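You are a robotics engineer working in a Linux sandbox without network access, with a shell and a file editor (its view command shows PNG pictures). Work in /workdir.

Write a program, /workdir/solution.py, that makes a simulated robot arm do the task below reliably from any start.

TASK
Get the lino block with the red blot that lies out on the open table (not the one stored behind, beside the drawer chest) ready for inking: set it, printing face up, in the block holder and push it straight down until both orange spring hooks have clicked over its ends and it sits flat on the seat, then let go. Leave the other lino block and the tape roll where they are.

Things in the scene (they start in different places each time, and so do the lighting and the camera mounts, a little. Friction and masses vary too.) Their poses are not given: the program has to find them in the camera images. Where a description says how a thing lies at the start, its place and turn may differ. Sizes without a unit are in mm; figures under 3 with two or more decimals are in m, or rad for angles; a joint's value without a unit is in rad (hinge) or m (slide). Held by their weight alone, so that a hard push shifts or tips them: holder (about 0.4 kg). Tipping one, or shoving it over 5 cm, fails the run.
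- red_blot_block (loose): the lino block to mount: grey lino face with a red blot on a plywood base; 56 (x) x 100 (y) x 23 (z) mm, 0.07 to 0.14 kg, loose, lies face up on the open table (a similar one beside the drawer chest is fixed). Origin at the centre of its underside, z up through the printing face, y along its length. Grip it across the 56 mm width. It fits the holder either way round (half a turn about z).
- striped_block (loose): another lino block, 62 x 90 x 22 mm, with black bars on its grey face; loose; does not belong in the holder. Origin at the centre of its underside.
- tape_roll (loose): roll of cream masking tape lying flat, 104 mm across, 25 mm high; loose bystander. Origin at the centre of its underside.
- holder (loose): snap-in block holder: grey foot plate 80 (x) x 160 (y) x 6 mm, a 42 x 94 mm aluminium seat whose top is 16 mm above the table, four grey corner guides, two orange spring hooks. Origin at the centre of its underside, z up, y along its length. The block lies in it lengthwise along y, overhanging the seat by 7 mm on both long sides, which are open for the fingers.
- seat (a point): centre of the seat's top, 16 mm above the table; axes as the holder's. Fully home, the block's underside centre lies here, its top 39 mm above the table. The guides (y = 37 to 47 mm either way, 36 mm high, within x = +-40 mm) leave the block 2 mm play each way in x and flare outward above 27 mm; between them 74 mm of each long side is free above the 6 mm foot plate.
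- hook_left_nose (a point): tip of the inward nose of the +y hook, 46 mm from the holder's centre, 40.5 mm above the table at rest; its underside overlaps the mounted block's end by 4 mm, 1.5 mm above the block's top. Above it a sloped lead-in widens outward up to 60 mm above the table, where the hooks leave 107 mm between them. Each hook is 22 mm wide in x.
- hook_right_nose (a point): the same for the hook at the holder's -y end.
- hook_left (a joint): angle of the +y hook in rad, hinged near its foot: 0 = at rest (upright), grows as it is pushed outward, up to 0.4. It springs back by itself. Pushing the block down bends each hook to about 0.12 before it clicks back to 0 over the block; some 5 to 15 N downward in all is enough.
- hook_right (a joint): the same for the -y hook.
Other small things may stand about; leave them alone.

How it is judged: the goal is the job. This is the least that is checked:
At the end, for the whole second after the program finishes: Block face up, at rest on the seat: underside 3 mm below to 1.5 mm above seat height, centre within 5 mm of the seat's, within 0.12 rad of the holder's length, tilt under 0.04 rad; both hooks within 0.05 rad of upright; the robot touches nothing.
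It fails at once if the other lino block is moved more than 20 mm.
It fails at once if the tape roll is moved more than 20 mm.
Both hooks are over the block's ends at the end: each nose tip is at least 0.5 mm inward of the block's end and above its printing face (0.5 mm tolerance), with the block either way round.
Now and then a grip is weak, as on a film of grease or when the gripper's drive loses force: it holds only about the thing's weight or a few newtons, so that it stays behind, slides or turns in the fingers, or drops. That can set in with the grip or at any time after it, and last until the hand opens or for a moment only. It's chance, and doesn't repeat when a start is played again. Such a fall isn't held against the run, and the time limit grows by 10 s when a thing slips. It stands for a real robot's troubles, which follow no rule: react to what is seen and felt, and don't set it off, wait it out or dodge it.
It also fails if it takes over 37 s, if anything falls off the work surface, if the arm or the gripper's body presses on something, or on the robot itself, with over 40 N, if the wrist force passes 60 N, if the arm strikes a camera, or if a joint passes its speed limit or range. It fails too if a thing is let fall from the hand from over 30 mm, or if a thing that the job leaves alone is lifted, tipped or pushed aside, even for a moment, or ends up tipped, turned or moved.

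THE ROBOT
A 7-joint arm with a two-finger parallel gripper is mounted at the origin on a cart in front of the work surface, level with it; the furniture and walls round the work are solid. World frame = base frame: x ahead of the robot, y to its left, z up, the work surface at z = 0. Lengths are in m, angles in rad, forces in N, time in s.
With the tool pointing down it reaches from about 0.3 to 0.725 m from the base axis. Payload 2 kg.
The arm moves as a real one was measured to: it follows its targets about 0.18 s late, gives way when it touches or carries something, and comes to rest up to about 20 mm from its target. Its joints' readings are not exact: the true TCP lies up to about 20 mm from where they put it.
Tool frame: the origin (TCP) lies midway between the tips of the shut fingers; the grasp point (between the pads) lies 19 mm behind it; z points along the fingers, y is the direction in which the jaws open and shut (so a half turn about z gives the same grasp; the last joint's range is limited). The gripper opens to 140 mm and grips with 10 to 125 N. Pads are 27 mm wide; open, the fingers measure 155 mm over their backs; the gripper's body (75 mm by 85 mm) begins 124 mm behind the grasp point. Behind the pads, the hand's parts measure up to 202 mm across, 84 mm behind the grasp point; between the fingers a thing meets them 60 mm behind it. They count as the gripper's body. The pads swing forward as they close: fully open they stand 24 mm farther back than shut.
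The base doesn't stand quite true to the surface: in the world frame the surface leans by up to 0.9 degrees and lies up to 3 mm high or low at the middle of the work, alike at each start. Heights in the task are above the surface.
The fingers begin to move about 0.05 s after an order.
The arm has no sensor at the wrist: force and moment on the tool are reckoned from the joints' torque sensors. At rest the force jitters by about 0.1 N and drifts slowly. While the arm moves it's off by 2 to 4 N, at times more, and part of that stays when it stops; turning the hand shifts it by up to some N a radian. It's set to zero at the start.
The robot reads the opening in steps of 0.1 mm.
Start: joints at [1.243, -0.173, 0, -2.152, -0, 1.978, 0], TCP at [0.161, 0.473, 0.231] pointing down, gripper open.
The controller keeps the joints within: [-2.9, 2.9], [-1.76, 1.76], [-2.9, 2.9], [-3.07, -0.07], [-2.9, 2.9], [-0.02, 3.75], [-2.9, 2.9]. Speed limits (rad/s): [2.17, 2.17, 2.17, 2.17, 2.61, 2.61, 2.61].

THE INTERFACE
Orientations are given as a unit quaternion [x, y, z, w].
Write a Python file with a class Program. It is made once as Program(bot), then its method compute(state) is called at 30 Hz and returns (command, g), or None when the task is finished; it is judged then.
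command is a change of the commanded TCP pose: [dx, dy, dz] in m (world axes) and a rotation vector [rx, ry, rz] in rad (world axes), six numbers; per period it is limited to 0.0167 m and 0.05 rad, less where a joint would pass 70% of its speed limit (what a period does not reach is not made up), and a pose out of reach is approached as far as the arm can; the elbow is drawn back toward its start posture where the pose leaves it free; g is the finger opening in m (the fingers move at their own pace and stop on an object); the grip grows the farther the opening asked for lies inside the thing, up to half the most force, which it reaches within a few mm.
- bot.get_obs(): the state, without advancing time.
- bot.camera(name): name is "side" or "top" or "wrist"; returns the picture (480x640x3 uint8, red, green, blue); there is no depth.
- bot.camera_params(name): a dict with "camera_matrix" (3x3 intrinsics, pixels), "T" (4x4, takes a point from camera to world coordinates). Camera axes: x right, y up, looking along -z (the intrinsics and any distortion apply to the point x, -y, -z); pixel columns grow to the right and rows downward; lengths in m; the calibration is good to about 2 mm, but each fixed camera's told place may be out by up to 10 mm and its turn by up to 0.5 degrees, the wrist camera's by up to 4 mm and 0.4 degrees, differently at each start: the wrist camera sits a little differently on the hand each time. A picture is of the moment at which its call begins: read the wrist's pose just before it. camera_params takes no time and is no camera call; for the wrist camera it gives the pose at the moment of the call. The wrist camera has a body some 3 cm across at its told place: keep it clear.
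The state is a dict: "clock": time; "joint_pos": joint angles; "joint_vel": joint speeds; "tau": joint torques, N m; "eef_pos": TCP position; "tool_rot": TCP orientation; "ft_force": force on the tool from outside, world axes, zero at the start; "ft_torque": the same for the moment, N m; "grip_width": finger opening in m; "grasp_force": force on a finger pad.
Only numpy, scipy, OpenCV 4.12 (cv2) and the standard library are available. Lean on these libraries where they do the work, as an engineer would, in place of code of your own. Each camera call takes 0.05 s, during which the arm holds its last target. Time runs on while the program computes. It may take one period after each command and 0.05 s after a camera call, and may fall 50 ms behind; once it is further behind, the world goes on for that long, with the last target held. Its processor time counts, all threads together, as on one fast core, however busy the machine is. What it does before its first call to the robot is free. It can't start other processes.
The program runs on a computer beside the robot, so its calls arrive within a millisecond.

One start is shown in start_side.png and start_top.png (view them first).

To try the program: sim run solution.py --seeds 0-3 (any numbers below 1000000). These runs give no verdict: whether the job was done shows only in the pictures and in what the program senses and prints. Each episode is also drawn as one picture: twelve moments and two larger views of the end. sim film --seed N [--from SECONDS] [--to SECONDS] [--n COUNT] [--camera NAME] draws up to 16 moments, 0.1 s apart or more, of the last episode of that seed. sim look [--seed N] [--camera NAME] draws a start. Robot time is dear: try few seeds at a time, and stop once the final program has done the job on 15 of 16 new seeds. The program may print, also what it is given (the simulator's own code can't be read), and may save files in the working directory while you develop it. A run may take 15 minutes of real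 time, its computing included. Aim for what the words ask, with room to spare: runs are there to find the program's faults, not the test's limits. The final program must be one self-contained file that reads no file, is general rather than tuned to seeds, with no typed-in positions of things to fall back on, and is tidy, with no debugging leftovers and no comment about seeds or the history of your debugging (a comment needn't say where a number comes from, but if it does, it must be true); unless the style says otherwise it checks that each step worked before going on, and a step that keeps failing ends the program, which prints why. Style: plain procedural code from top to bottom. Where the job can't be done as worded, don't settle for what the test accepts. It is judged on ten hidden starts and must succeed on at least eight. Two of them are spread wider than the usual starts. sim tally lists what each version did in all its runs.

View /workdir/start_side.png

View /workdir/start_top.png

```bash
cd /workdir; ls -la; sim --help; sim run --help; sim look --help; sim film --help; nproc; python3 -c "import cv2,scipy;print(cv2.__version__,scipy.__version__)"
```

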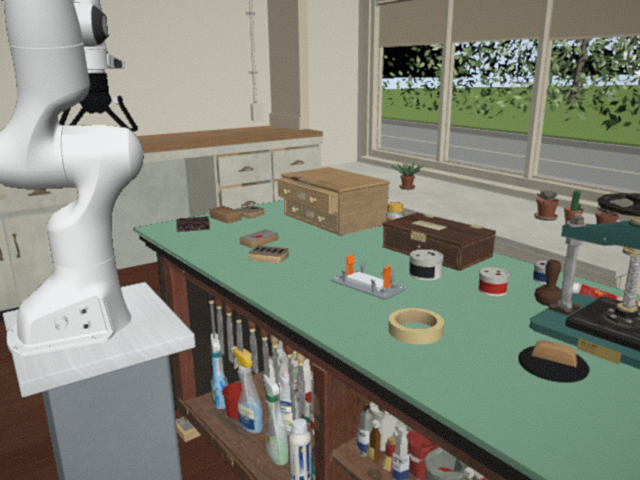

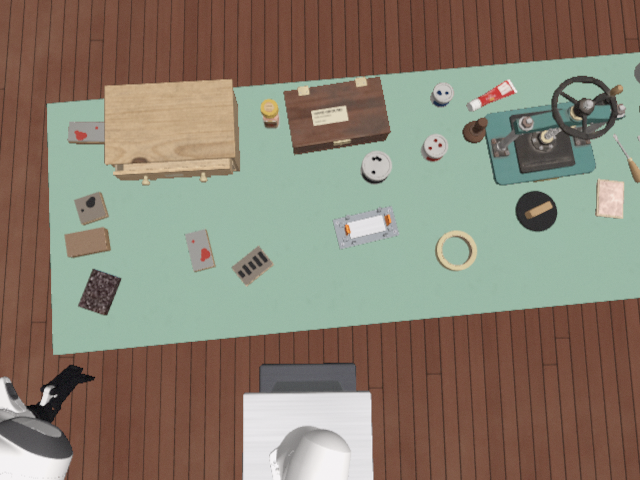

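```text
total 948
drwxr-xr-x  3 agent agent   4096 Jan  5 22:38 .
drwxr-xr-x 23 root  root    4096 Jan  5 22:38 ..
drwxr-xr-x  2 agent agent   4096 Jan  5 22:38 pics
-rw-r--r--  1 agent agent 531571 Jan  1  1970 start_side.png
-rw-r--r--  1 agent agent 422937 Jan  1  1970 start_top.png
usage: sim [-h] {run,look,film,tally} ...

positional arguments:
  {run,look,film,tally}

options:
  -h, --help            show this help message and exit
usage: sim run [-h] [--seeds SEEDS] [--film] program

positional arguments:
  program

options:
  -h, --help     show this help message and exit
  --seeds SEEDS
  --film
usage: sim look [-h] [--seed SEED] [--camera CAMERA]

options:
  -h, --help       show this help message and exit
  --seed SEED
  --camera CAMERA
usage: sim film [-h] [--seed SEED] [--from START] [--to STOP] [--n N]
                [--camera CAMERA]

options:
  -h, --help       show this help message and exit
  --seed SEED
  --from START
  --to STOP
  --n N
  --camera CAMERA
4
4.12.0 1.16.1
```

```bash
cd /workdir; for s in 1 2 3 4 5 6 7 8; do sim look --seed $s --camera top; done; sim look --seed 1 --camera wrist; ls pics
```

```text
picture: /workdir/pics/look_1.png
picture: /workdir/pics/look_2.png
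picture: /workdir/pics/look_3.png
picture: /workdir/pics/look_4.png
picture: /workdir/pics/look_5.png
picture: /workdir/pics/look_6.png
picture: /workdir/pics/look_7.png
picture: /workdir/pics/look_8.png
picture: /workdir/pics/look_9.png
look_1.png
look_2.png
look_3.png
look_4.png
look_5.png
look_6.png
look_7.png
look_8.png
look_9.png
```

```bash
cd /workdir; python3 -c "
import cv2,numpy as np
I=[cv2.imread(f'pics/look_{i}.png') for i in range(1,10)]
print([i.shape for i in I])
cv2.imwrite('m.png',np.vstack([np.hstack(I[i:i+3]) for i in (0,3,6)]))"
```

View /workdir/m.png

```text
[(480, 640, 3), (480, 640, 3), (480, 640, 3), (480, 640, 3), (480, 640, 3), (480, 640, 3), (480, 640, 3), (480, 640, 3), (480, 640, 3)]
```

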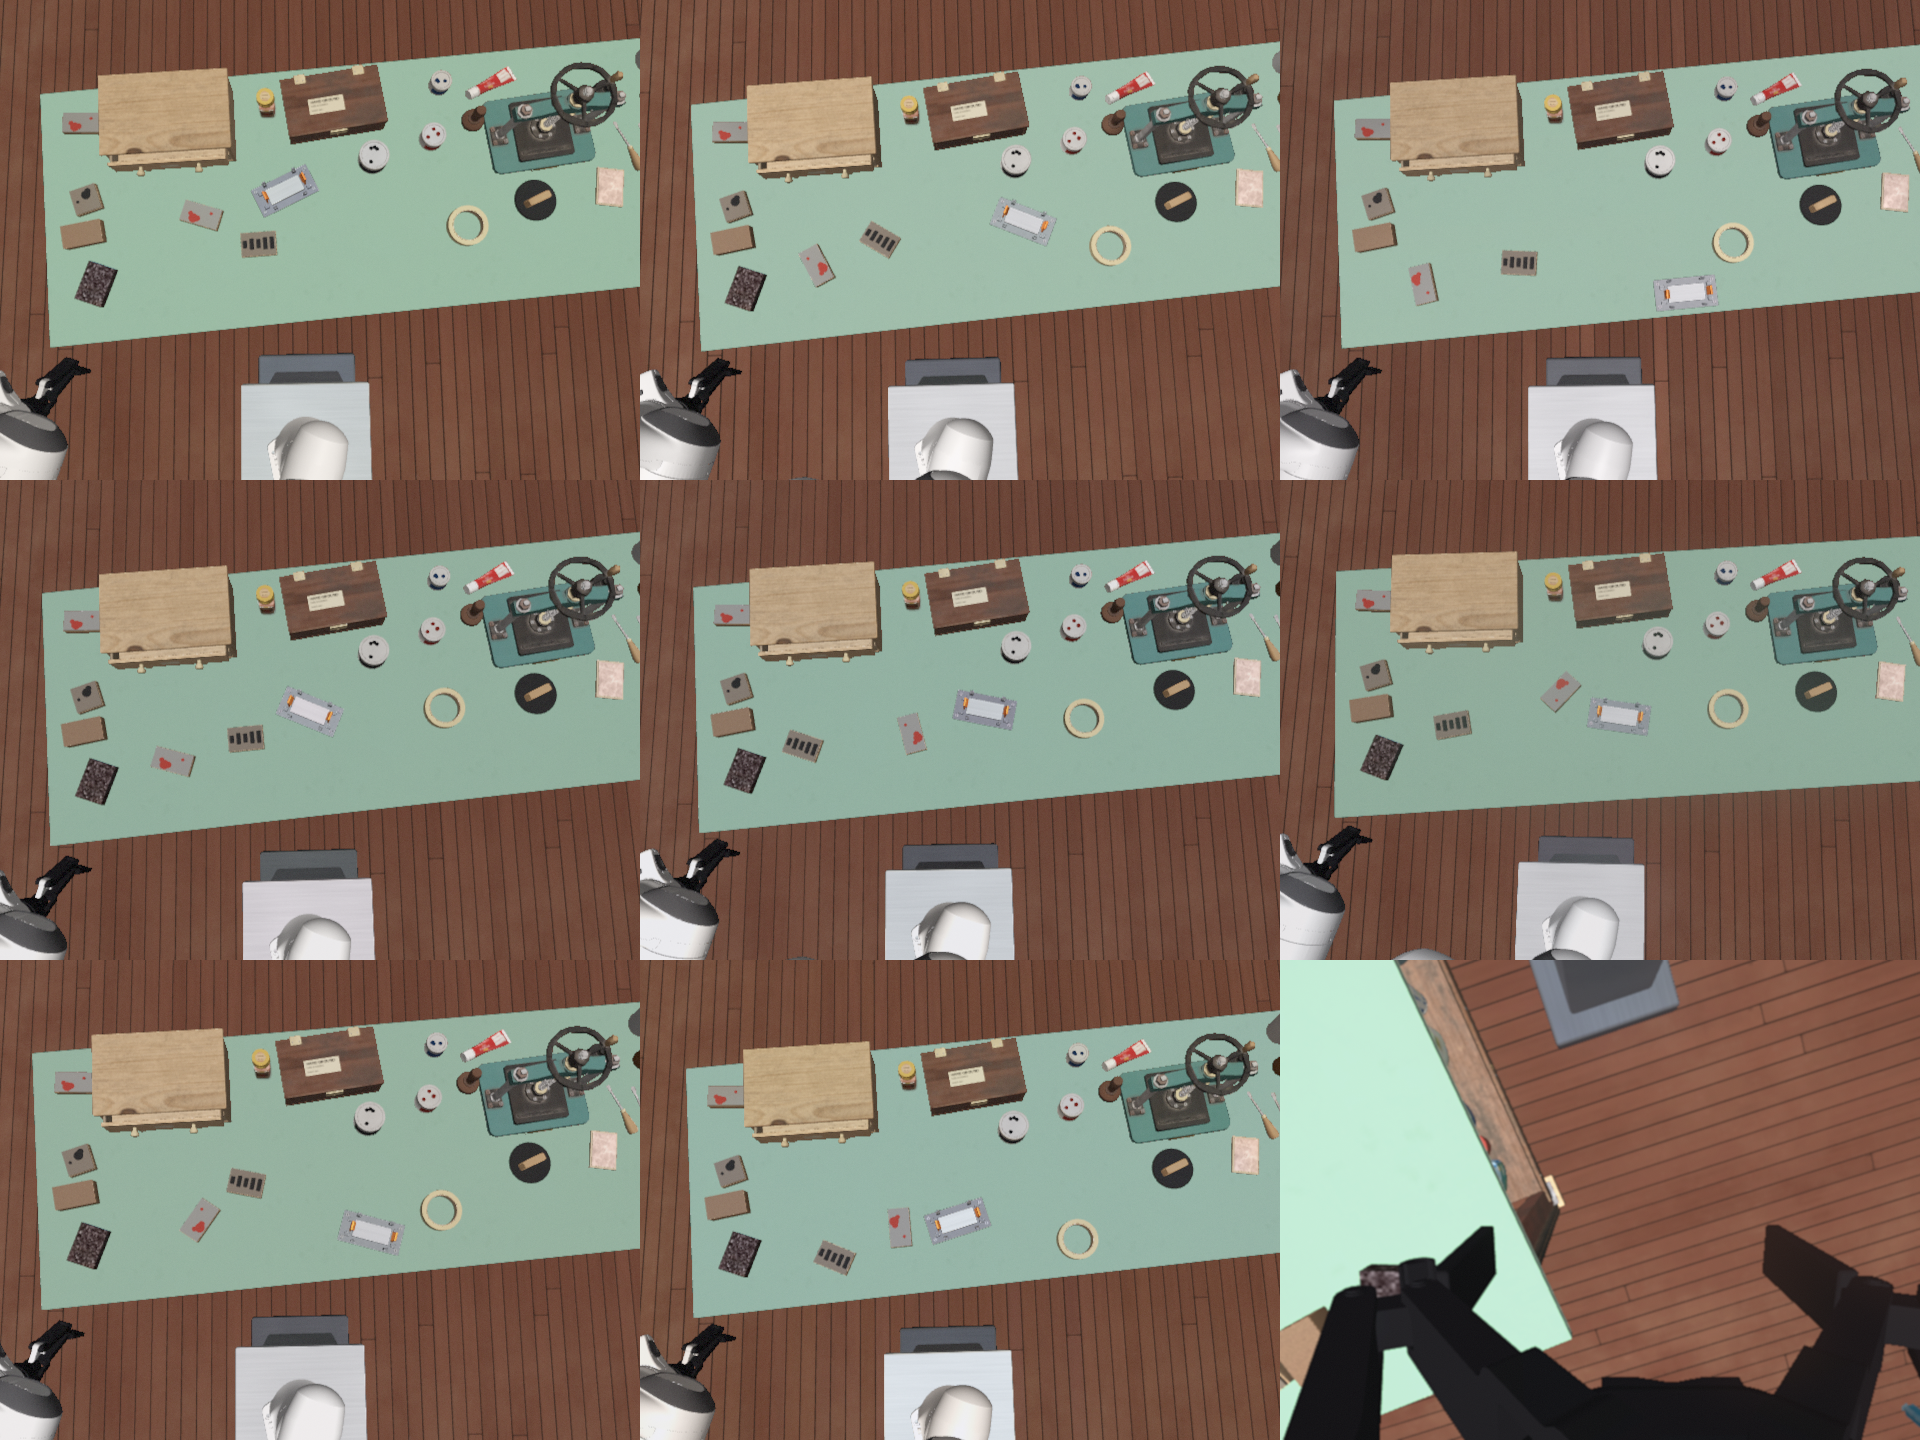

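```bash
cd /workdir; mkdir -p d; cat > p0.py <<'E'
import numpy as np, cv2, pickle
from scipy.spatial.transform import Rotation as R
np.set_printoptions(precision=4,suppress=True)
class Program:
    def __init__(s,bot): s.bot=bot
    def compute(s,st):
        print(st)
        D={}
        for n in ('top','side','wrist'):
            p=s.bot.camera_params(n); print(n,p); D[n]=(s.bot.camera(n),p)
        T=np.eye(4);T[:3,:3]=R.from_quat(st['tool_rot']).as_matrix();T[:3,3]=st['eef_pos']
        print(T);print(np.linalg.inv(T)@np.array(p['T']))
        pickle.dump(D,open('d/p0_%d.pkl'%(abs(np.array(D['top'][1]['T'])[0,3])*1e6),'wb'))
        return None
E
sim run p0.py --seeds 1-2; ls d
```

```text
seed 1: ran (1.45 s)
  peaks (forces smoothed over 0.04 s; joint_speed as a share of its limit): {'wrist_N': 0.03, 'joint_speed': 0.0}
  printed:
    {'clock': 0.0, 'joint_pos': array([ 1.243 , -0.1684,  0.    , -2.1512,  0.    ,  1.9785, -0.    ]), 'joint_vel': array([-0.003 , -0.0002,  0.004 ,  0.0028,  0.0022,  0.002 ,  0.0015]), 'tau': array([  0.0723, -26.0227,  -0.1067,  24.2713,   0.6647,   2.6478,
            -0.0284]), 'eef_pos': array([0.1609, 0.4732, 0.229 ]), 'tool_rot': array([ 0.813 ,  0.5823, -0.0017,  0.0012]), 'ft_force': array([0., 0., 0.]), 'ft_torque': array([ 0.0021, -0.0047,  0.0014]), 'grasp_force': 0.0, 'grip_width': 0.139932}
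    top {'camera_matrix': array([[530.2435,   0.    , 313.6962],
           [  0.    , 530.2435, 244.1055],
           [  0.    ,   0.    ,   1.    ]]), 'T': array([[-0.019 ,  0.9922, -0.1232,  0.3245],
           [-0.9997, -0.0172,  0.0158,  0.0047],
           [ 0.0136,  0.1235,  0.9923,  1.3526],
           [ 0.    ,  0.    ,  0.    ,  1.    ]])}
    side {'camera_matrix': array([[542.5611,   0.    , 312.6513],
           [  0.    , 542.5611, 243.3579],
           [  0.    ,   0.    ,   1.    ]]), 'T': array([[ 0.8385,  0.2023, -0.506 , -0.1546],
           [-0.5449,  0.3037, -0.7815, -1.0635],
           [-0.0044,  0.931 ,  0.3649,  0.517 ],
           [ 0.    ,  0.    ,  0.    ,  1.    ]])}
    wrist {'camera_matrix': array([[399.0535,   0.    , 318.8365],
           [  0.    , 399.0535, 239.1019],
           [  0.    ,   0.    ,   1.    ]]), 'T': array([[-0.9473, -0.3143, -0.0624,  0.1568],
           [ 0.3204, -0.9296, -0.1822,  0.4059],
           [-0.0007, -0.1925,  0.9813,  0.4532],
           [ 0.    ,  0.    ,  0.    ,  1.    ]])}
    [[ 0.322   0.9468 -0.0014  0.1609]
     [ 0.9467 -0.322  -0.004   0.4732]
     [-0.0042 -0.     -1.      0.229 ]
     [ 0.      0.      0.      1.    ]]
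    [[-0.0016 -0.9805 -0.1967 -0.0659]
     [-1.      0.0017 -0.0004  0.0178]
     [ 0.0007  0.1967 -0.9805 -0.2239]
     [ 0.      0.      0.      1.    ]]
seed 2: ran (1.45 s)
  peaks (forces smoothed over 0.04 s; joint_speed as a share of its limit): {'wrist_N': 0.03, 'joint_speed': 0.0}
  printed:
    {'clock': 0.0, 'joint_pos': array([ 1.243 , -0.1684,  0.    , -2.1512, -0.    ,  1.9785,  0.    ]), 'joint_vel': array([ 0.0022,  0.0012,  0.0023, -0.0028,  0.0018,  0.0003,  0.0004]), 'tau': array([  0.0715, -26.0275,  -0.1144,  24.265 ,   0.6615,   2.6461,
            -0.0339]), 'eef_pos': array([0.1609, 0.4732, 0.229 ]), 'tool_rot': array([ 0.813 ,  0.5823, -0.0017,  0.0012]), 'ft_force': array([0., 0., 0.]), 'ft_torque': array([ 0.0005,  0.0027, -0.0015]), 'grasp_force': 0.0, 'grip_width': 0.139932}
    top {'camera_matrix': array([[530.2435,   0.    , 313.6962],
           [  0.    , 530.2435, 244.1055],
           [  0.    ,   0.    ,   1.    ]]), 'T': array([[-0.0298,  0.989 , -0.1452,  0.3143],
           [-0.9995, -0.0289,  0.0081, -0.0043],
           [ 0.0038,  0.1454,  0.9894,  1.3861],
           [ 0.    ,  0.    ,  0.    ,  1.    ]])}
    side {'camera_matrix': array([[542.5611,   0.    , 312.6513],
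           [  0.    , 542.5611, 243.3579],
           [  0.    ,   0.    ,   1.    ]]), 'T': array([[ 0.8434,  0.1845, -0.5046, -0.1484],
           [-0.5372,  0.2697, -0.7992, -1.0661],
           [-0.0114,  0.9451,  0.3266,  0.5128],
           [ 0.    ,  0.    ,  0.    ,  1.    ]])}
    wrist {'camera_matrix': array([[399.0535,   0.    , 318.8365],
           [  0.    , 399.0535, 239.1019],
           [  0.    ,   0.    ,   1.    ]]), 'T': array([[-0.9473, -0.3143, -0.0624,  0.1568],
           [ 0.3204, -0.9296, -0.1822,  0.4059],
           [-0.0007, -0.1925,  0.9813,  0.4532],
           [ 0.    ,  0.    ,  0.    ,  1.    ]])}
    [[ 0.3219  0.9468 -0.0014  0.1609]
     [ 0.9467 -0.322  -0.004   0.4732]
     [-0.0042  0.     -1.      0.229 ]
     [ 0.      0.      0.      1.    ]]
    [[-0.0016 -0.9805 -0.1967 -0.0659]
     [-1.      0.0017 -0.0004  0.0178]
     [ 0.0007  0.1967 -0.9805 -0.2239]
     [ 0.      0.      0.      1.    ]]
2 run
p0_314321.pkl
p0_324530.pkl
```

```bash
cd /workdir; cat > p1.py <<'E'
import numpy as np, cv2, pickle
from scipy.spatial.transform import Rotation as R
np.set_printoptions(precision=4,suppress=True)
def back(p,uv,z):
    K,T=p['camera_matrix'],p['T']
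    d=T[:3,:3]@(np.linalg.solve(K,[*uv,1])*[1,-1,-1]); return T[:3,3]+d*(z-T[2,3])/d[2]
def down(y): return R.from_euler('xz',[np.pi,y])
class Program:
    def __init__(s,bot): s.bot=bot; s.g=s.run(); s.log=[]; s.pics=[]; s.w=.14
    def compute(s,st):
        s.st=st
        r=next(s.g,None)
        s.log.append((st,s.p.copy(),s.r.as_quat()))
        if r is None: pickle.dump((s.log,s.pics),open('d/p1.pkl','wb'))
        return r
    def snap(s,n='wrist'):
        o=s.bot.get_obs();p=s.bot.camera_params(n); s.pics.append((n,s.bot.camera(n),p,o)); return p
    def go(s,p,yaw,T,hold):
        p0,r0=s.p.copy(),s.r; dv=(down(yaw)*r0.inv()).as_rotvec(); n=int(T*30)
        for i in range(1,n+1+int(hold*30)):
            u=min(1,i/n);u=u*u*(3-2*u)
            pn=p0+(p-p0)*u; rn=R.from_rotvec(dv*u)*r0
            c=np.r_[pn-s.p,(rn*s.r.inv()).as_rotvec()]; s.p,s.r=pn,rn
            yield c,s.w
        print(s.st['clock'],s.st['eef_pos']-s.p,(R.from_quat(s.st['tool_rot'])*s.r.inv()).as_rotvec(),s.st['ft_force'],s.st['joint_pos'])
    def run(s):
        s.p=s.st['eef_pos'].copy(); s.r=R.from_quat(s.st['tool_rot'])
        p=s.snap('top')
        b=back(p,(201.5,215),.023); h=back(p,(284.5,190),.016)
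        d=back(p,(182,210),.023)-back(p,(221,220),.023); by=np.arctan2(d[1],d[0])
        d=back(p,(256,203),.006)-back(p,(313,178),.006); hy=np.arctan2(d[1],d[0])
        print(b,by,h,hy)
        ub=np.array([np.cos(by),np.sin(by),0]);uh=np.array([np.cos(hy),np.sin(hy),0]);Z=np.array([0,0,1.])
        yield from s.go(b+.1*Z+.04*ub,by,2,1); s.snap()
        s.w=.085
        yield from s.go(b+.04*Z,by,1,1); s.snap()
        yield from s.go(b+.1*Z,by,.7,0)
        yield from s.go(h+.1*Z+.1*uh,hy,1.5,1); s.snap()
        yield from s.go(h+.09*Z,hy,1,1); s.snap()
        for i in range(3):
            yield from s.go(s.p+[.002,0,0],hy,.1,.6)
        for i in range(3):
            yield from s.go(s.p+[0,.002,0],hy,.1,.6)
        s.w=.14
        yield from s.go(h+.08*Z,hy-1.57,1.5,1); s.snap()
        yield from s.go(h+.04*Z+.14*np.cross(uh,Z),hy-1.57,1.,1); s.snap()
E
sed -i 's/h+.04\*Z+.14/h+.08*Z+.10/' p1.py
sim run p1.py --seeds 1; python3 -c "
import pickle,cv2,numpy as np
l,P=pickle.load(open('d/p1.pkl','rb'))
I=[p[1][...,::-1] for p in P[1:]]
cv2.imwrite('m.png',np.vstack([np.hstack(I[i:i+3]) for i in (0,3)]))"
```

View /workdir/m.png

```text
seed 1: ran (20.55 s)
  peaks (forces smoothed over 0.04 s; joint_speed as a share of its limit): {'wrist_N': 1.43, 'joint_speed': 0.56}
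  printed:
    [0.5689 0.2667 0.023 ] 1.3005073015261344 [0.6319 0.0558 0.016 ] 1.9765977589817991
    3.05 [-0.0019  0.0025 -0.0049] [ 0.0135 -0.0047 -0.0091] [-0.6905  1.822  -1.082 ] [ 0.6494  0.3788 -0.1858 -1.7439  0.0919  2.1253 -0.8626]
    5.1 [-0.0033  0.0015 -0.0023] [ 0.0007  0.02   -0.0113] [-0.0811  1.1559 -0.6699] [ 0.5271  0.3892 -0.0961 -1.8743  0.0584  2.2433 -0.8882]
    5.85 [ 0.0035  0.0051 -0.0211] [ 0.0147 -0.0052 -0.0022] [ 0.0726 -0.0769 -0.319 ] [ 0.5109  0.3306 -0.0791 -1.8543  0.0452  2.1944 -0.8882]
    8.35 [ 0.0048  0.0044 -0.0068] [ 0.0081  0.0127 -0.0191] [1.5589 2.1443 1.3249] [ 0.2803  0.2902 -0.0389 -1.8877  0.0268  2.1672 -1.7297]
    10.4 [-0.0071  0.0004 -0.0031] [ 0.0029  0.0098 -0.0151] [1.5356 2.1602 0.7331] [ 0.1385  0.3289 -0.0552 -1.8483  0.0261  2.1672 -1.8901]
    11.15 [-0.007   0.0013 -0.003 ] [ 0.0056  0.008  -0.0149] [2.5526 2.2537 0.2545] [ 0.1304  0.3331 -0.0466 -1.8419  0.0261  2.1672 -1.8901]
    11.85 [-0.0064  0.0019 -0.0032] [ 0.008   0.0062 -0.015 ] [2.6096 1.3617 0.1628] [ 0.1232  0.339  -0.0392 -1.834   0.0261  2.1672 -1.8901]
    12.55 [-0.0058  0.0024 -0.0033] [ 0.0099  0.0043 -0.0152] [2.1492 1.1673 0.9684] [ 0.1177  0.3447 -0.0336 -1.8261  0.0261  2.1672 -1.8901]
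    13.25 [-0.0058  0.0026 -0.0032] [ 0.0112  0.0041 -0.0119] [2.0321 1.2998 0.866 ] [ 0.1161  0.3449 -0.0288 -1.8255  0.0257  2.1672 -1.8901]
    13.95 [-0.0058  0.0025 -0.0032] [ 0.0118  0.004  -0.0086] [2.2996 1.9327 0.3895] [ 0.1154  0.3455 -0.0249 -1.8248  0.0248  2.1672 -1.8901]
    14.65 [-0.0057  0.0025 -0.0032] [ 0.0124  0.0039 -0.0054] [1.9107 2.1521 0.1757] [ 0.1152  0.346  -0.0217 -1.8241  0.0243  2.1672 -1.8901]
    17.15 [-0.0024 -0.001   0.0003] [-0.0019  0.0133  0.0326] [-2.4963  0.5497  1.1273] [ 0.2031  0.3557 -0.1276 -1.8282  0.0524  2.1672 -0.3858]
    19.2 [-0.0024  0.002  -0.0049] [ 0.0092 -0.0105  0.0329] [-3.1939 -0.7777  0.0423] [ 0.1706  0.6414 -0.0534 -1.3887  0.0448  2.0405 -0.3315]
seed 1 drawn, picture: /workdir/pics/film_3_1.png
1 run
```

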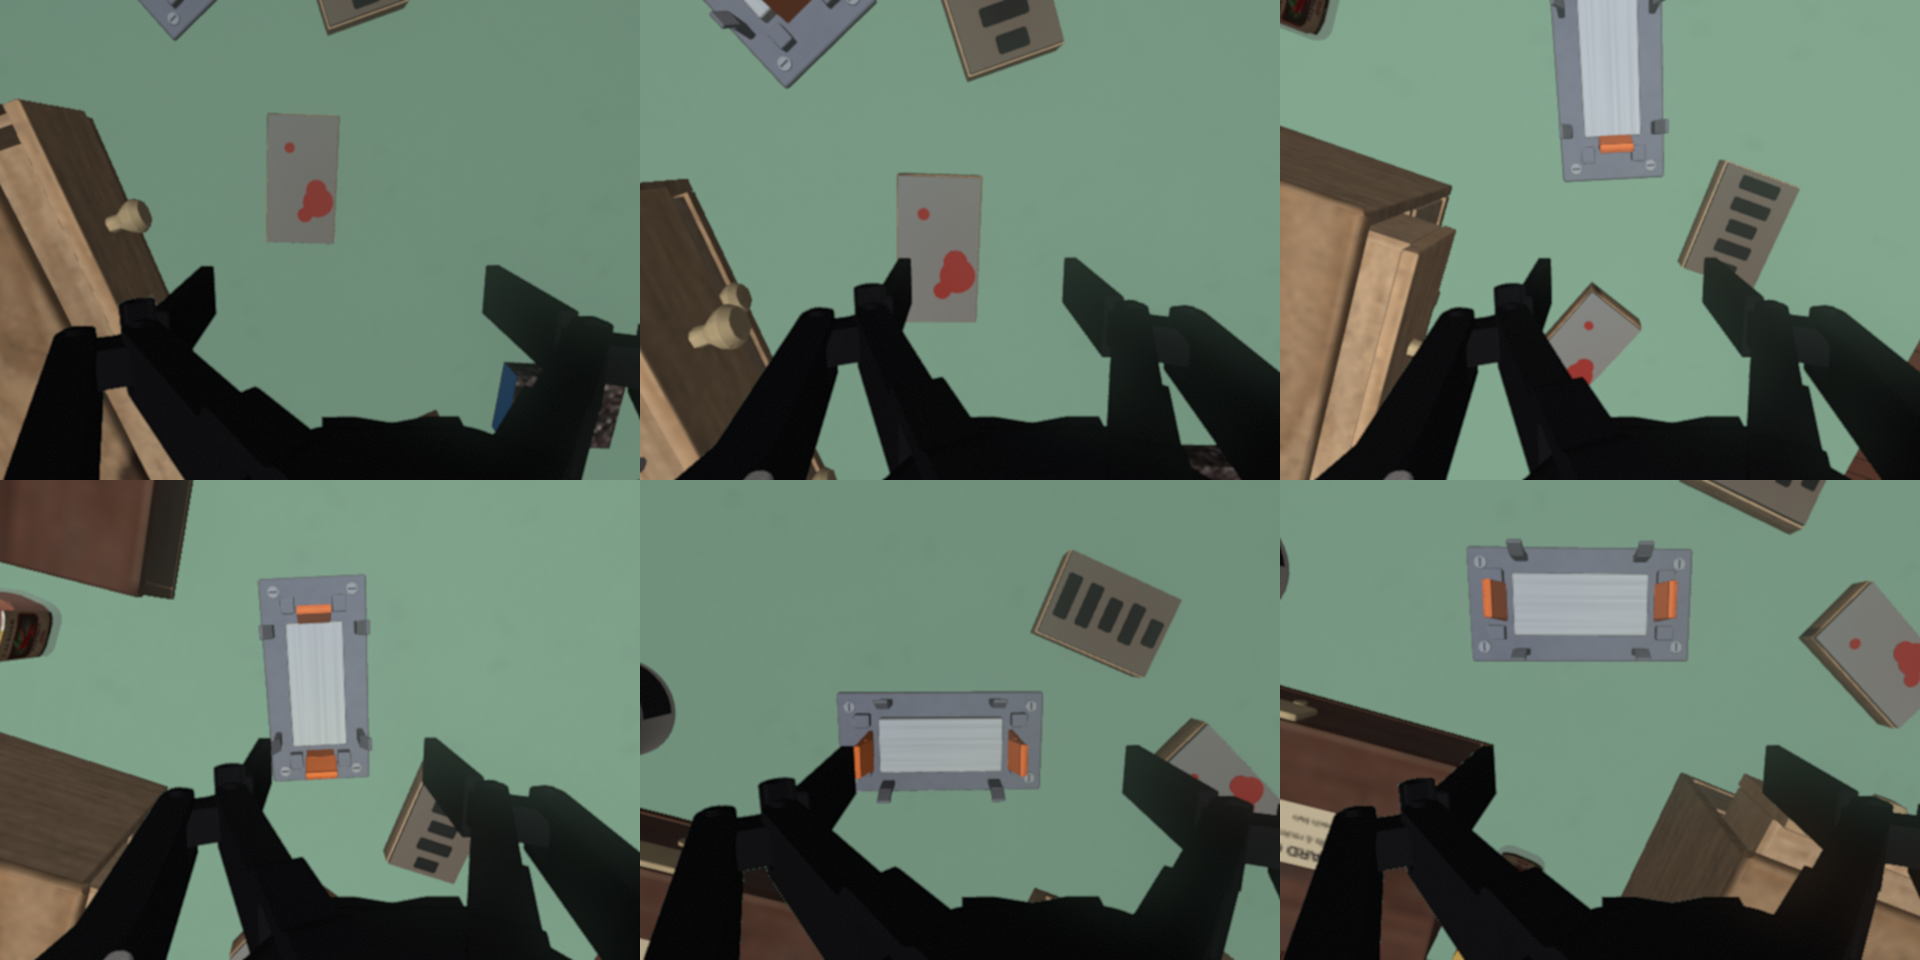

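```bash
cd /workdir; python3 -c "
import pickle,cv2,numpy as np
l,P=pickle.load(open('d/p1.pkl','rb'))
I=[p[1][...,::-1] for p in P]
f=lambda i,x,y:cv2.resize(I[i][y:y+240,x:x+240],None,fx=4,fy=4,interpolation=cv2.INTER_CUBIC)
cv2.imwrite('m.png',np.vstack([np.hstack([f(2,200,130),f(4,200,80)]),np.hstack([f(6,180,10),f(0,130,100)])]))
for i,pts in ((2,[(300,200),(318,275),(200,100),(330,10),(360,40)]),(4,[(315,200),(315,110),(315,128),(315,138),(320,280),(320,293),(272,112),(100,200)]),(0,[(205,218),(193,215),(285,190),(263,197),(305,181),(278,176),(300,260),(160,110),(83,235),(265,97)])):
  h=cv2.cvtColor(P[i][1],cv2.COLOR_RGB2HSV)
  for x,y in pts: print(i,x,y,P[i][1][y,x],h[y,x])
np.set_printoptions(precision=4,suppress=True,linewidth=200)
for st,p,q in l[85:150:2]: print(round(st['clock'],2),p,st['eef_pos']-p,st['joint_pos'],st['grip_width'],st['ft_force'])
"; python3 -c "import matplotlib"
```

View /workdir/m.png

```text
2 300 200 [121 121 116] [ 30  11 121]
2 318 275 [138  57  50] [  2 163 138]
2 200 100 [119 152 130] [ 70  55 152]
2 330 10 [101  95  85] [ 19  40 101]
2 360 40 [46 49 45] [53 21 49]
4 315 200 [174 182 185] [ 98  15 185]
4 315 110 [118 125 135] [108  32 135]
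4 315 128 [222 129  80] [ 10 163 222]
4 315 138 [109  73  58] [  9 119 109]
4 320 280 [168  93  54] [ 10 173 168]
4 320 293 [220 119  66] [ 10 179 220]
4 272 112 [113 121 127] [103  28 127]
4 100 200 [124 159 136] [ 70  56 159]
0 205 218 [157 156 148] [ 27  15 157]
0 193 215 [175  74  63] [  3 163 175]
0 285 190 [200 206 207] [ 94   9 207]
0 263 197 [133 132 139] [124  13 139]
0 305 181 [118  80  58] [ 11 130 118]
0 278 176 [151 178 159] [ 69  39 178]
0 300 260 [157 188 166] [ 69  42 188]
0 160 110 [190 160 123] [ 17  90 190]
0 83 235 [151 123 101] [ 13  84 151]
0 265 97 [206 183 144] [ 19  77 206]
2.88 [0.5796 0.3053 0.123 ] [-0.0017  0.0017 -0.0047] [ 0.6605  0.3788 -0.1979 -1.7446  0.0932  2.1253 -0.8626] 0.139932 [-0.6608  1.8045 -1.456 ]
2.95 [0.5796 0.3053 0.123 ] [-0.0018  0.0021 -0.0048] [ 0.6559  0.3788 -0.193  -1.7443  0.0931  2.1253 -0.8626] 0.139932 [-1.1127  1.8208 -1.4479]
3.02 [0.5796 0.3053 0.123 ] [-0.0019  0.0024 -0.0049] [ 0.6516  0.3788 -0.1882 -1.744   0.0925  2.1253 -0.8626] 0.139932 [-0.8835  1.752  -1.133 ]
3.13 [0.5795 0.3048 0.1222] [-0.0018  0.0031 -0.0042] [ 0.6443  0.3788 -0.18   -1.7436  0.0901  2.1253 -0.8626] 0.139932 [-0.8705  2.0042 -0.9856]
3.2 [0.5791 0.3034 0.1201] [-0.0014  0.0045 -0.0021] [ 0.6408  0.3788 -0.1762 -1.7433  0.0889  2.1253 -0.8626] 0.130134 [-0.6566  2.0091 -1.2897]
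3.27 [0.5785 0.3013 0.1168] [-0.0008  0.0066  0.0011] [ 0.6378  0.3788 -0.1731 -1.7432  0.0877  2.1253 -0.8626] 0.113574 [-0.7422  1.9685 -1.3661]
3.33 [0.5777 0.2985 0.1125] [0.0001 0.0091 0.0053] [ 0.6344  0.3788 -0.1697 -1.7432  0.0862  2.1253 -0.8626] 0.09687599999999999 [-1.1678  2.1953 -1.2007]
3.4 [0.5768 0.2953 0.1074] [0.0012 0.0116 0.01  ] [ 0.6302  0.3791 -0.1661 -1.7432  0.0846  2.1253 -0.8626] 0.085284 [-1.3419  2.2599 -0.2102]
3.47 [0.5759 0.2917 0.1019] [0.0023 0.0138 0.0145] [ 0.6253  0.3802 -0.1626 -1.7438  0.0831  2.1253 -0.8626] 0.085008 [-0.4689  2.6459  0.5702]
3.53 [0.5748 0.2879 0.096 ] [0.0025 0.015  0.0179] [ 0.6198  0.3814 -0.1594 -1.7473  0.0816  2.1253 -0.8626] 0.085008 [ 1.6156  3.8568 -0.8087]
3.6 [0.5737 0.2841 0.09  ] [0.0017 0.0151 0.02  ] [ 0.6137  0.3824 -0.1565 -1.7543  0.0802  2.1261 -0.8626] 0.085008 [ 1.9229  2.7334 -0.393 ]
3.67 [0.5727 0.2803 0.0841] [0.0013 0.0149 0.0209] [ 0.6074  0.3833 -0.1537 -1.7652  0.0788  2.1332 -0.8629] 0.085008 [0.8277 2.0348 0.2532]
3.73 [0.5717 0.2767 0.0786] [0.0014 0.0144 0.0206] [ 0.6008  0.3842 -0.1509 -1.7792  0.0778  2.1461 -0.8651] 0.085008 [ 1.2449  2.4883 -1.3003]
3.8 [0.5708 0.2735 0.0735] [0.0015 0.0136 0.0192] [ 0.5942  0.3852 -0.1482 -1.7948  0.0771  2.1617 -0.8686] 0.085008 [ 0.441   3.6225 -1.6597]
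3.87 [0.57   0.2708 0.0692] [0.0013 0.0123 0.017 ] [ 0.5876  0.3864 -0.1456 -1.8107  0.0766  2.178  -0.8728] 0.085008 [-0.0856  2.3062 -0.477 ]
3.93 [0.5695 0.2686 0.0659] [0.0009 0.0105 0.014 ] [ 0.5812  0.3875 -0.143  -1.8261  0.0761  2.1938 -0.8771] 0.085008 [1.5928 2.085  1.004 ]
4.0 [0.5691 0.2672 0.0638] [0.0002 0.0084 0.0105] [ 0.5751  0.3884 -0.1403 -1.8402  0.0755  2.2082 -0.881 ] 0.085008 [-0.0538  1.6246 -0.3538]
4.07 [0.5689 0.2667 0.063 ] [-0.0007  0.0058  0.0065] [ 0.5695  0.389  -0.1375 -1.8525  0.0749  2.2205 -0.8843] 0.085008 [ 0.109   2.5228 -1.0301]
4.13 [0.5689 0.2667 0.063 ] [-0.0017  0.0033  0.0027] [ 0.5644  0.3892 -0.1347 -1.8624  0.074   2.2302 -0.8867] 0.085008 [ 0.8653  1.3494 -1.3964]
4.2 [0.5689 0.2667 0.063 ] [-0.0025  0.0016  0.0002] [ 0.56    0.3893 -0.1317 -1.8694  0.0729  2.2366 -0.888 ] 0.085008 [ 0.5336  0.9566 -1.1212]
4.27 [0.5689 0.2667 0.063 ] [-0.003   0.0007 -0.0012] [ 0.5564  0.3892 -0.1286 -1.8731  0.0717  2.2399 -0.8882] 0.085008 [ 0.3365  1.3286 -1.0862]
4.33 [0.5689 0.2667 0.063 ] [-0.0032  0.0006 -0.0017] [ 0.5535  0.3892 -0.1255 -1.8743  0.0704  2.2412 -0.8882] 0.085008 [ 0.0127  1.7564 -0.8715]
4.4 [0.5689 0.2667 0.063 ] [-0.0033  0.0009 -0.0018] [ 0.5511  0.3892 -0.1225 -1.8743  0.0694  2.2416 -0.8882] 0.085008 [-0.1516  1.8083 -0.9309]
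4.47 [0.5689 0.2667 0.063 ] [-0.0033  0.0013 -0.0018] [ 0.5489  0.3892 -0.1196 -1.8743  0.0683  2.2421 -0.8882] 0.085008 [-0.3274  1.3372 -1.1986]
4.53 [0.5689 0.2667 0.063 ] [-0.0034  0.0015 -0.0019] [ 0.5468  0.3892 -0.1169 -1.8743  0.0672  2.2424 -0.8882] 0.085008 [-0.2366  1.1372 -1.3962]
4.6 [0.5689 0.2667 0.063 ] [-0.0034  0.0017 -0.0019] [ 0.5445  0.3892 -0.1142 -1.8743  0.0661  2.2425 -0.8882] 0.085008 [-0.1898  1.168  -1.2905]
4.67 [0.5689 0.2667 0.063 ] [-0.0034  0.0017 -0.002 ] [ 0.5421  0.3892 -0.1116 -1.8743  0.065   2.2427 -0.8882] 0.085008 [-0.344   1.1218 -1.2287]
4.73 [0.5689 0.2667 0.063 ] [-0.0034  0.0017 -0.002 ] [ 0.5396  0.3892 -0.109  -1.8743  0.0639  2.2428 -0.8882] 0.085008 [-0.3252  1.1988 -1.2481]
4.8 [0.5689 0.2667 0.063 ] [-0.0034  0.0016 -0.0021] [ 0.5372  0.3892 -0.1066 -1.8743  0.0628  2.2429 -0.8882] 0.085008 [-0.1145  1.4204 -0.9808]
4.87 [0.5689 0.2667 0.063 ] [-0.0034  0.0015 -0.0021] [ 0.5348  0.3893 -0.1041 -1.8743  0.0618  2.243  -0.8882] 0.085008 [-0.0431  1.1648 -0.7393]
4.93 [0.5689 0.2667 0.063 ] [-0.0033  0.0015 -0.0022] [ 0.5325  0.3892 -0.1018 -1.8743  0.0607  2.2431 -0.8882] 0.085008 [-0.2623  1.1081 -0.7158]
5.0 [0.5689 0.2667 0.063 ] [-0.0033  0.0015 -0.0022] [ 0.5303  0.3892 -0.0995 -1.8743  0.0598  2.2431 -0.8882] 0.085008 [-0.2634  0.8544 -0.7803]
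5.07 [0.5689 0.2667 0.063 ] [-0.0033  0.0015 -0.0022] [ 0.5282  0.3893 -0.0972 -1.8743  0.0588  2.2432 -0.8882] 0.085008 [-0.1372  0.9641 -0.6694]
Traceback (most recent call last):
  File "<string>", line 1, in <module>
    import matplotlib
ModuleNotFoundError: No module named 'matplotlib'
```

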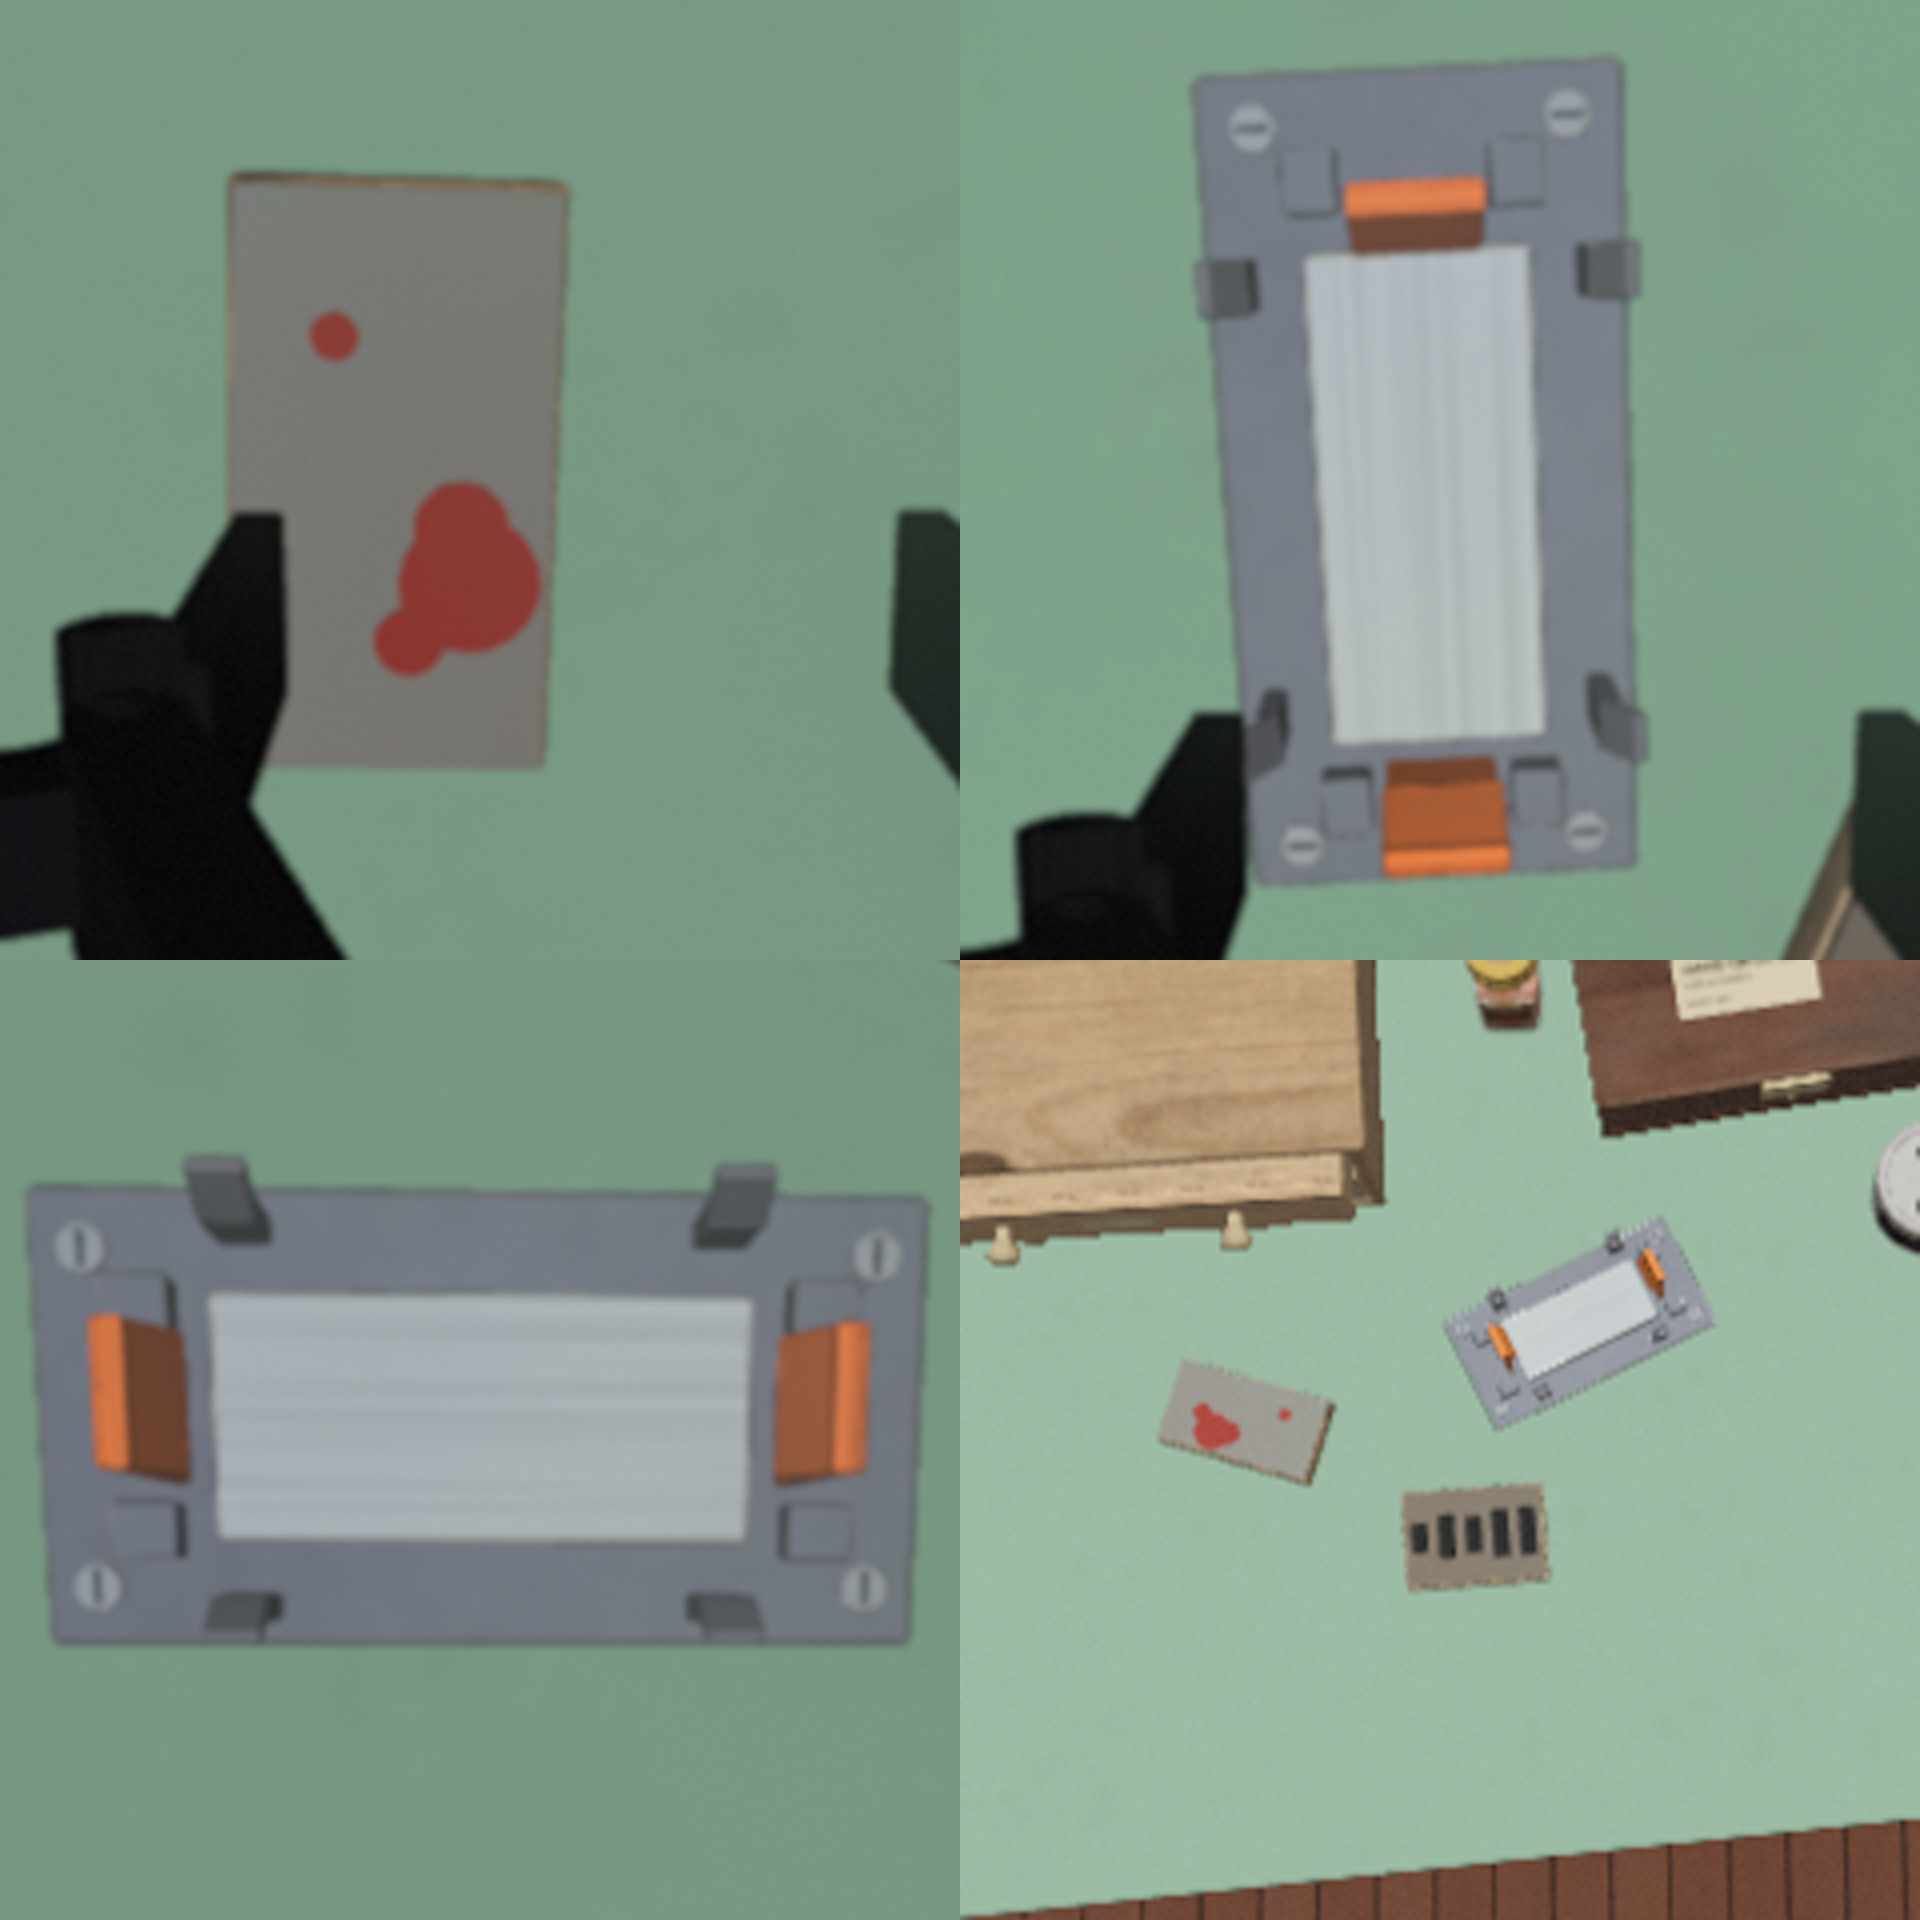

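```bash
cd /workdir; cat > cal.py <<'E'
import pickle,cv2,numpy as np
from scipy.optimize import least_squares
l,P=pickle.load(open('d/p1.pkl','rb'))
for i in (1,):
    im=P[i][1].astype(np.float32); S=6
    c=cv2.resize(im[90:270,240:370],None,fx=S,fy=S,interpolation=cv2.INTER_CUBIC)
    m=(cv2.GaussianBlur(c[...,1]-(c[...,0]+c[...,2])/2,(0,0),2)<14).astype(np.uint8)
    k=max(cv2.findContours(m,0,1)[0],key=len); q=cv2.approxPolyDP(k,40,True)[:,0].astype(float);k=k[:,0].astype(float)
    L=[]
    for a,b in zip(q,np.roll(q,-1,0)):
        d=(b-a)/np.linalg.norm(b-a);n=np.array([-d[1],d[0]]);t=(k-a)@d
        v=cv2.fitLine(k[(abs((k-a)@n)<15)&(t>25)&(t<np.linalg.norm(b-a)-25)].astype(np.float32),2,0,.01,.01).ravel()
        L.append(np.cross([v[2],v[3],1],[v[0],v[1],0]))
    q=np.array([np.cross(L[j-1],L[j]) for j in range(4)]);q=q[:,:2]/q[:,2:]
    q=q[np.argsort(np.arctan2(*(q-q.mean(0)).T[::-1]))];print(q)
    H=cv2.getPerspectiveTransform(q.astype(np.float32),np.float32([[-28,50],[28,50],[28,-50],[-28,-50]]))
    r=np.vstack(cv2.findContours((c[...,0]-c[...,1]>40).astype(np.uint8),0,1)[0]).astype(np.float32)
    r=cv2.perspectiveTransform(r,H)[:,0]
    f=lambda x:(np.linalg.norm(r[:,None]-x.reshape(4,3)[:,:2],axis=2)-x.reshape(4,3)[:,2]).min(1)
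    s=least_squares(f,[-10,25,4,13,-18,12,11,-8,8,3,-27,6]);print(s.x.reshape(4,3),s.fun.std())
    for k in cv2.findContours((c[...,0]-c[...,1]>40).astype(np.uint8),0,1)[0]:
        M=cv2.moments(cv2.perspectiveTransform(k.astype(np.float32),H));print(M['m00'],M['m10']/M['m00'],M['m01']/M['m00'])
E
python3 cal.py
```

```text
[[163.87992169 139.10327241]
 [597.24288324 156.34882006]
 [562.83000398 922.2631807 ]
 [157.16827603 910.77267932]]
[[-10.32010338  25.11095685   3.67660809]
 [ 13.54151433 -16.54376828  11.97495684]
 [ 11.83173156  -6.97823024   7.93603744]
 [  3.40652    -26.88961974   5.86598541]] 0.0839616400717537
615.0162377054072 11.709143727510297 -16.385682992088615
42.45217770860518 -10.316524815838987 25.110891584401383
```

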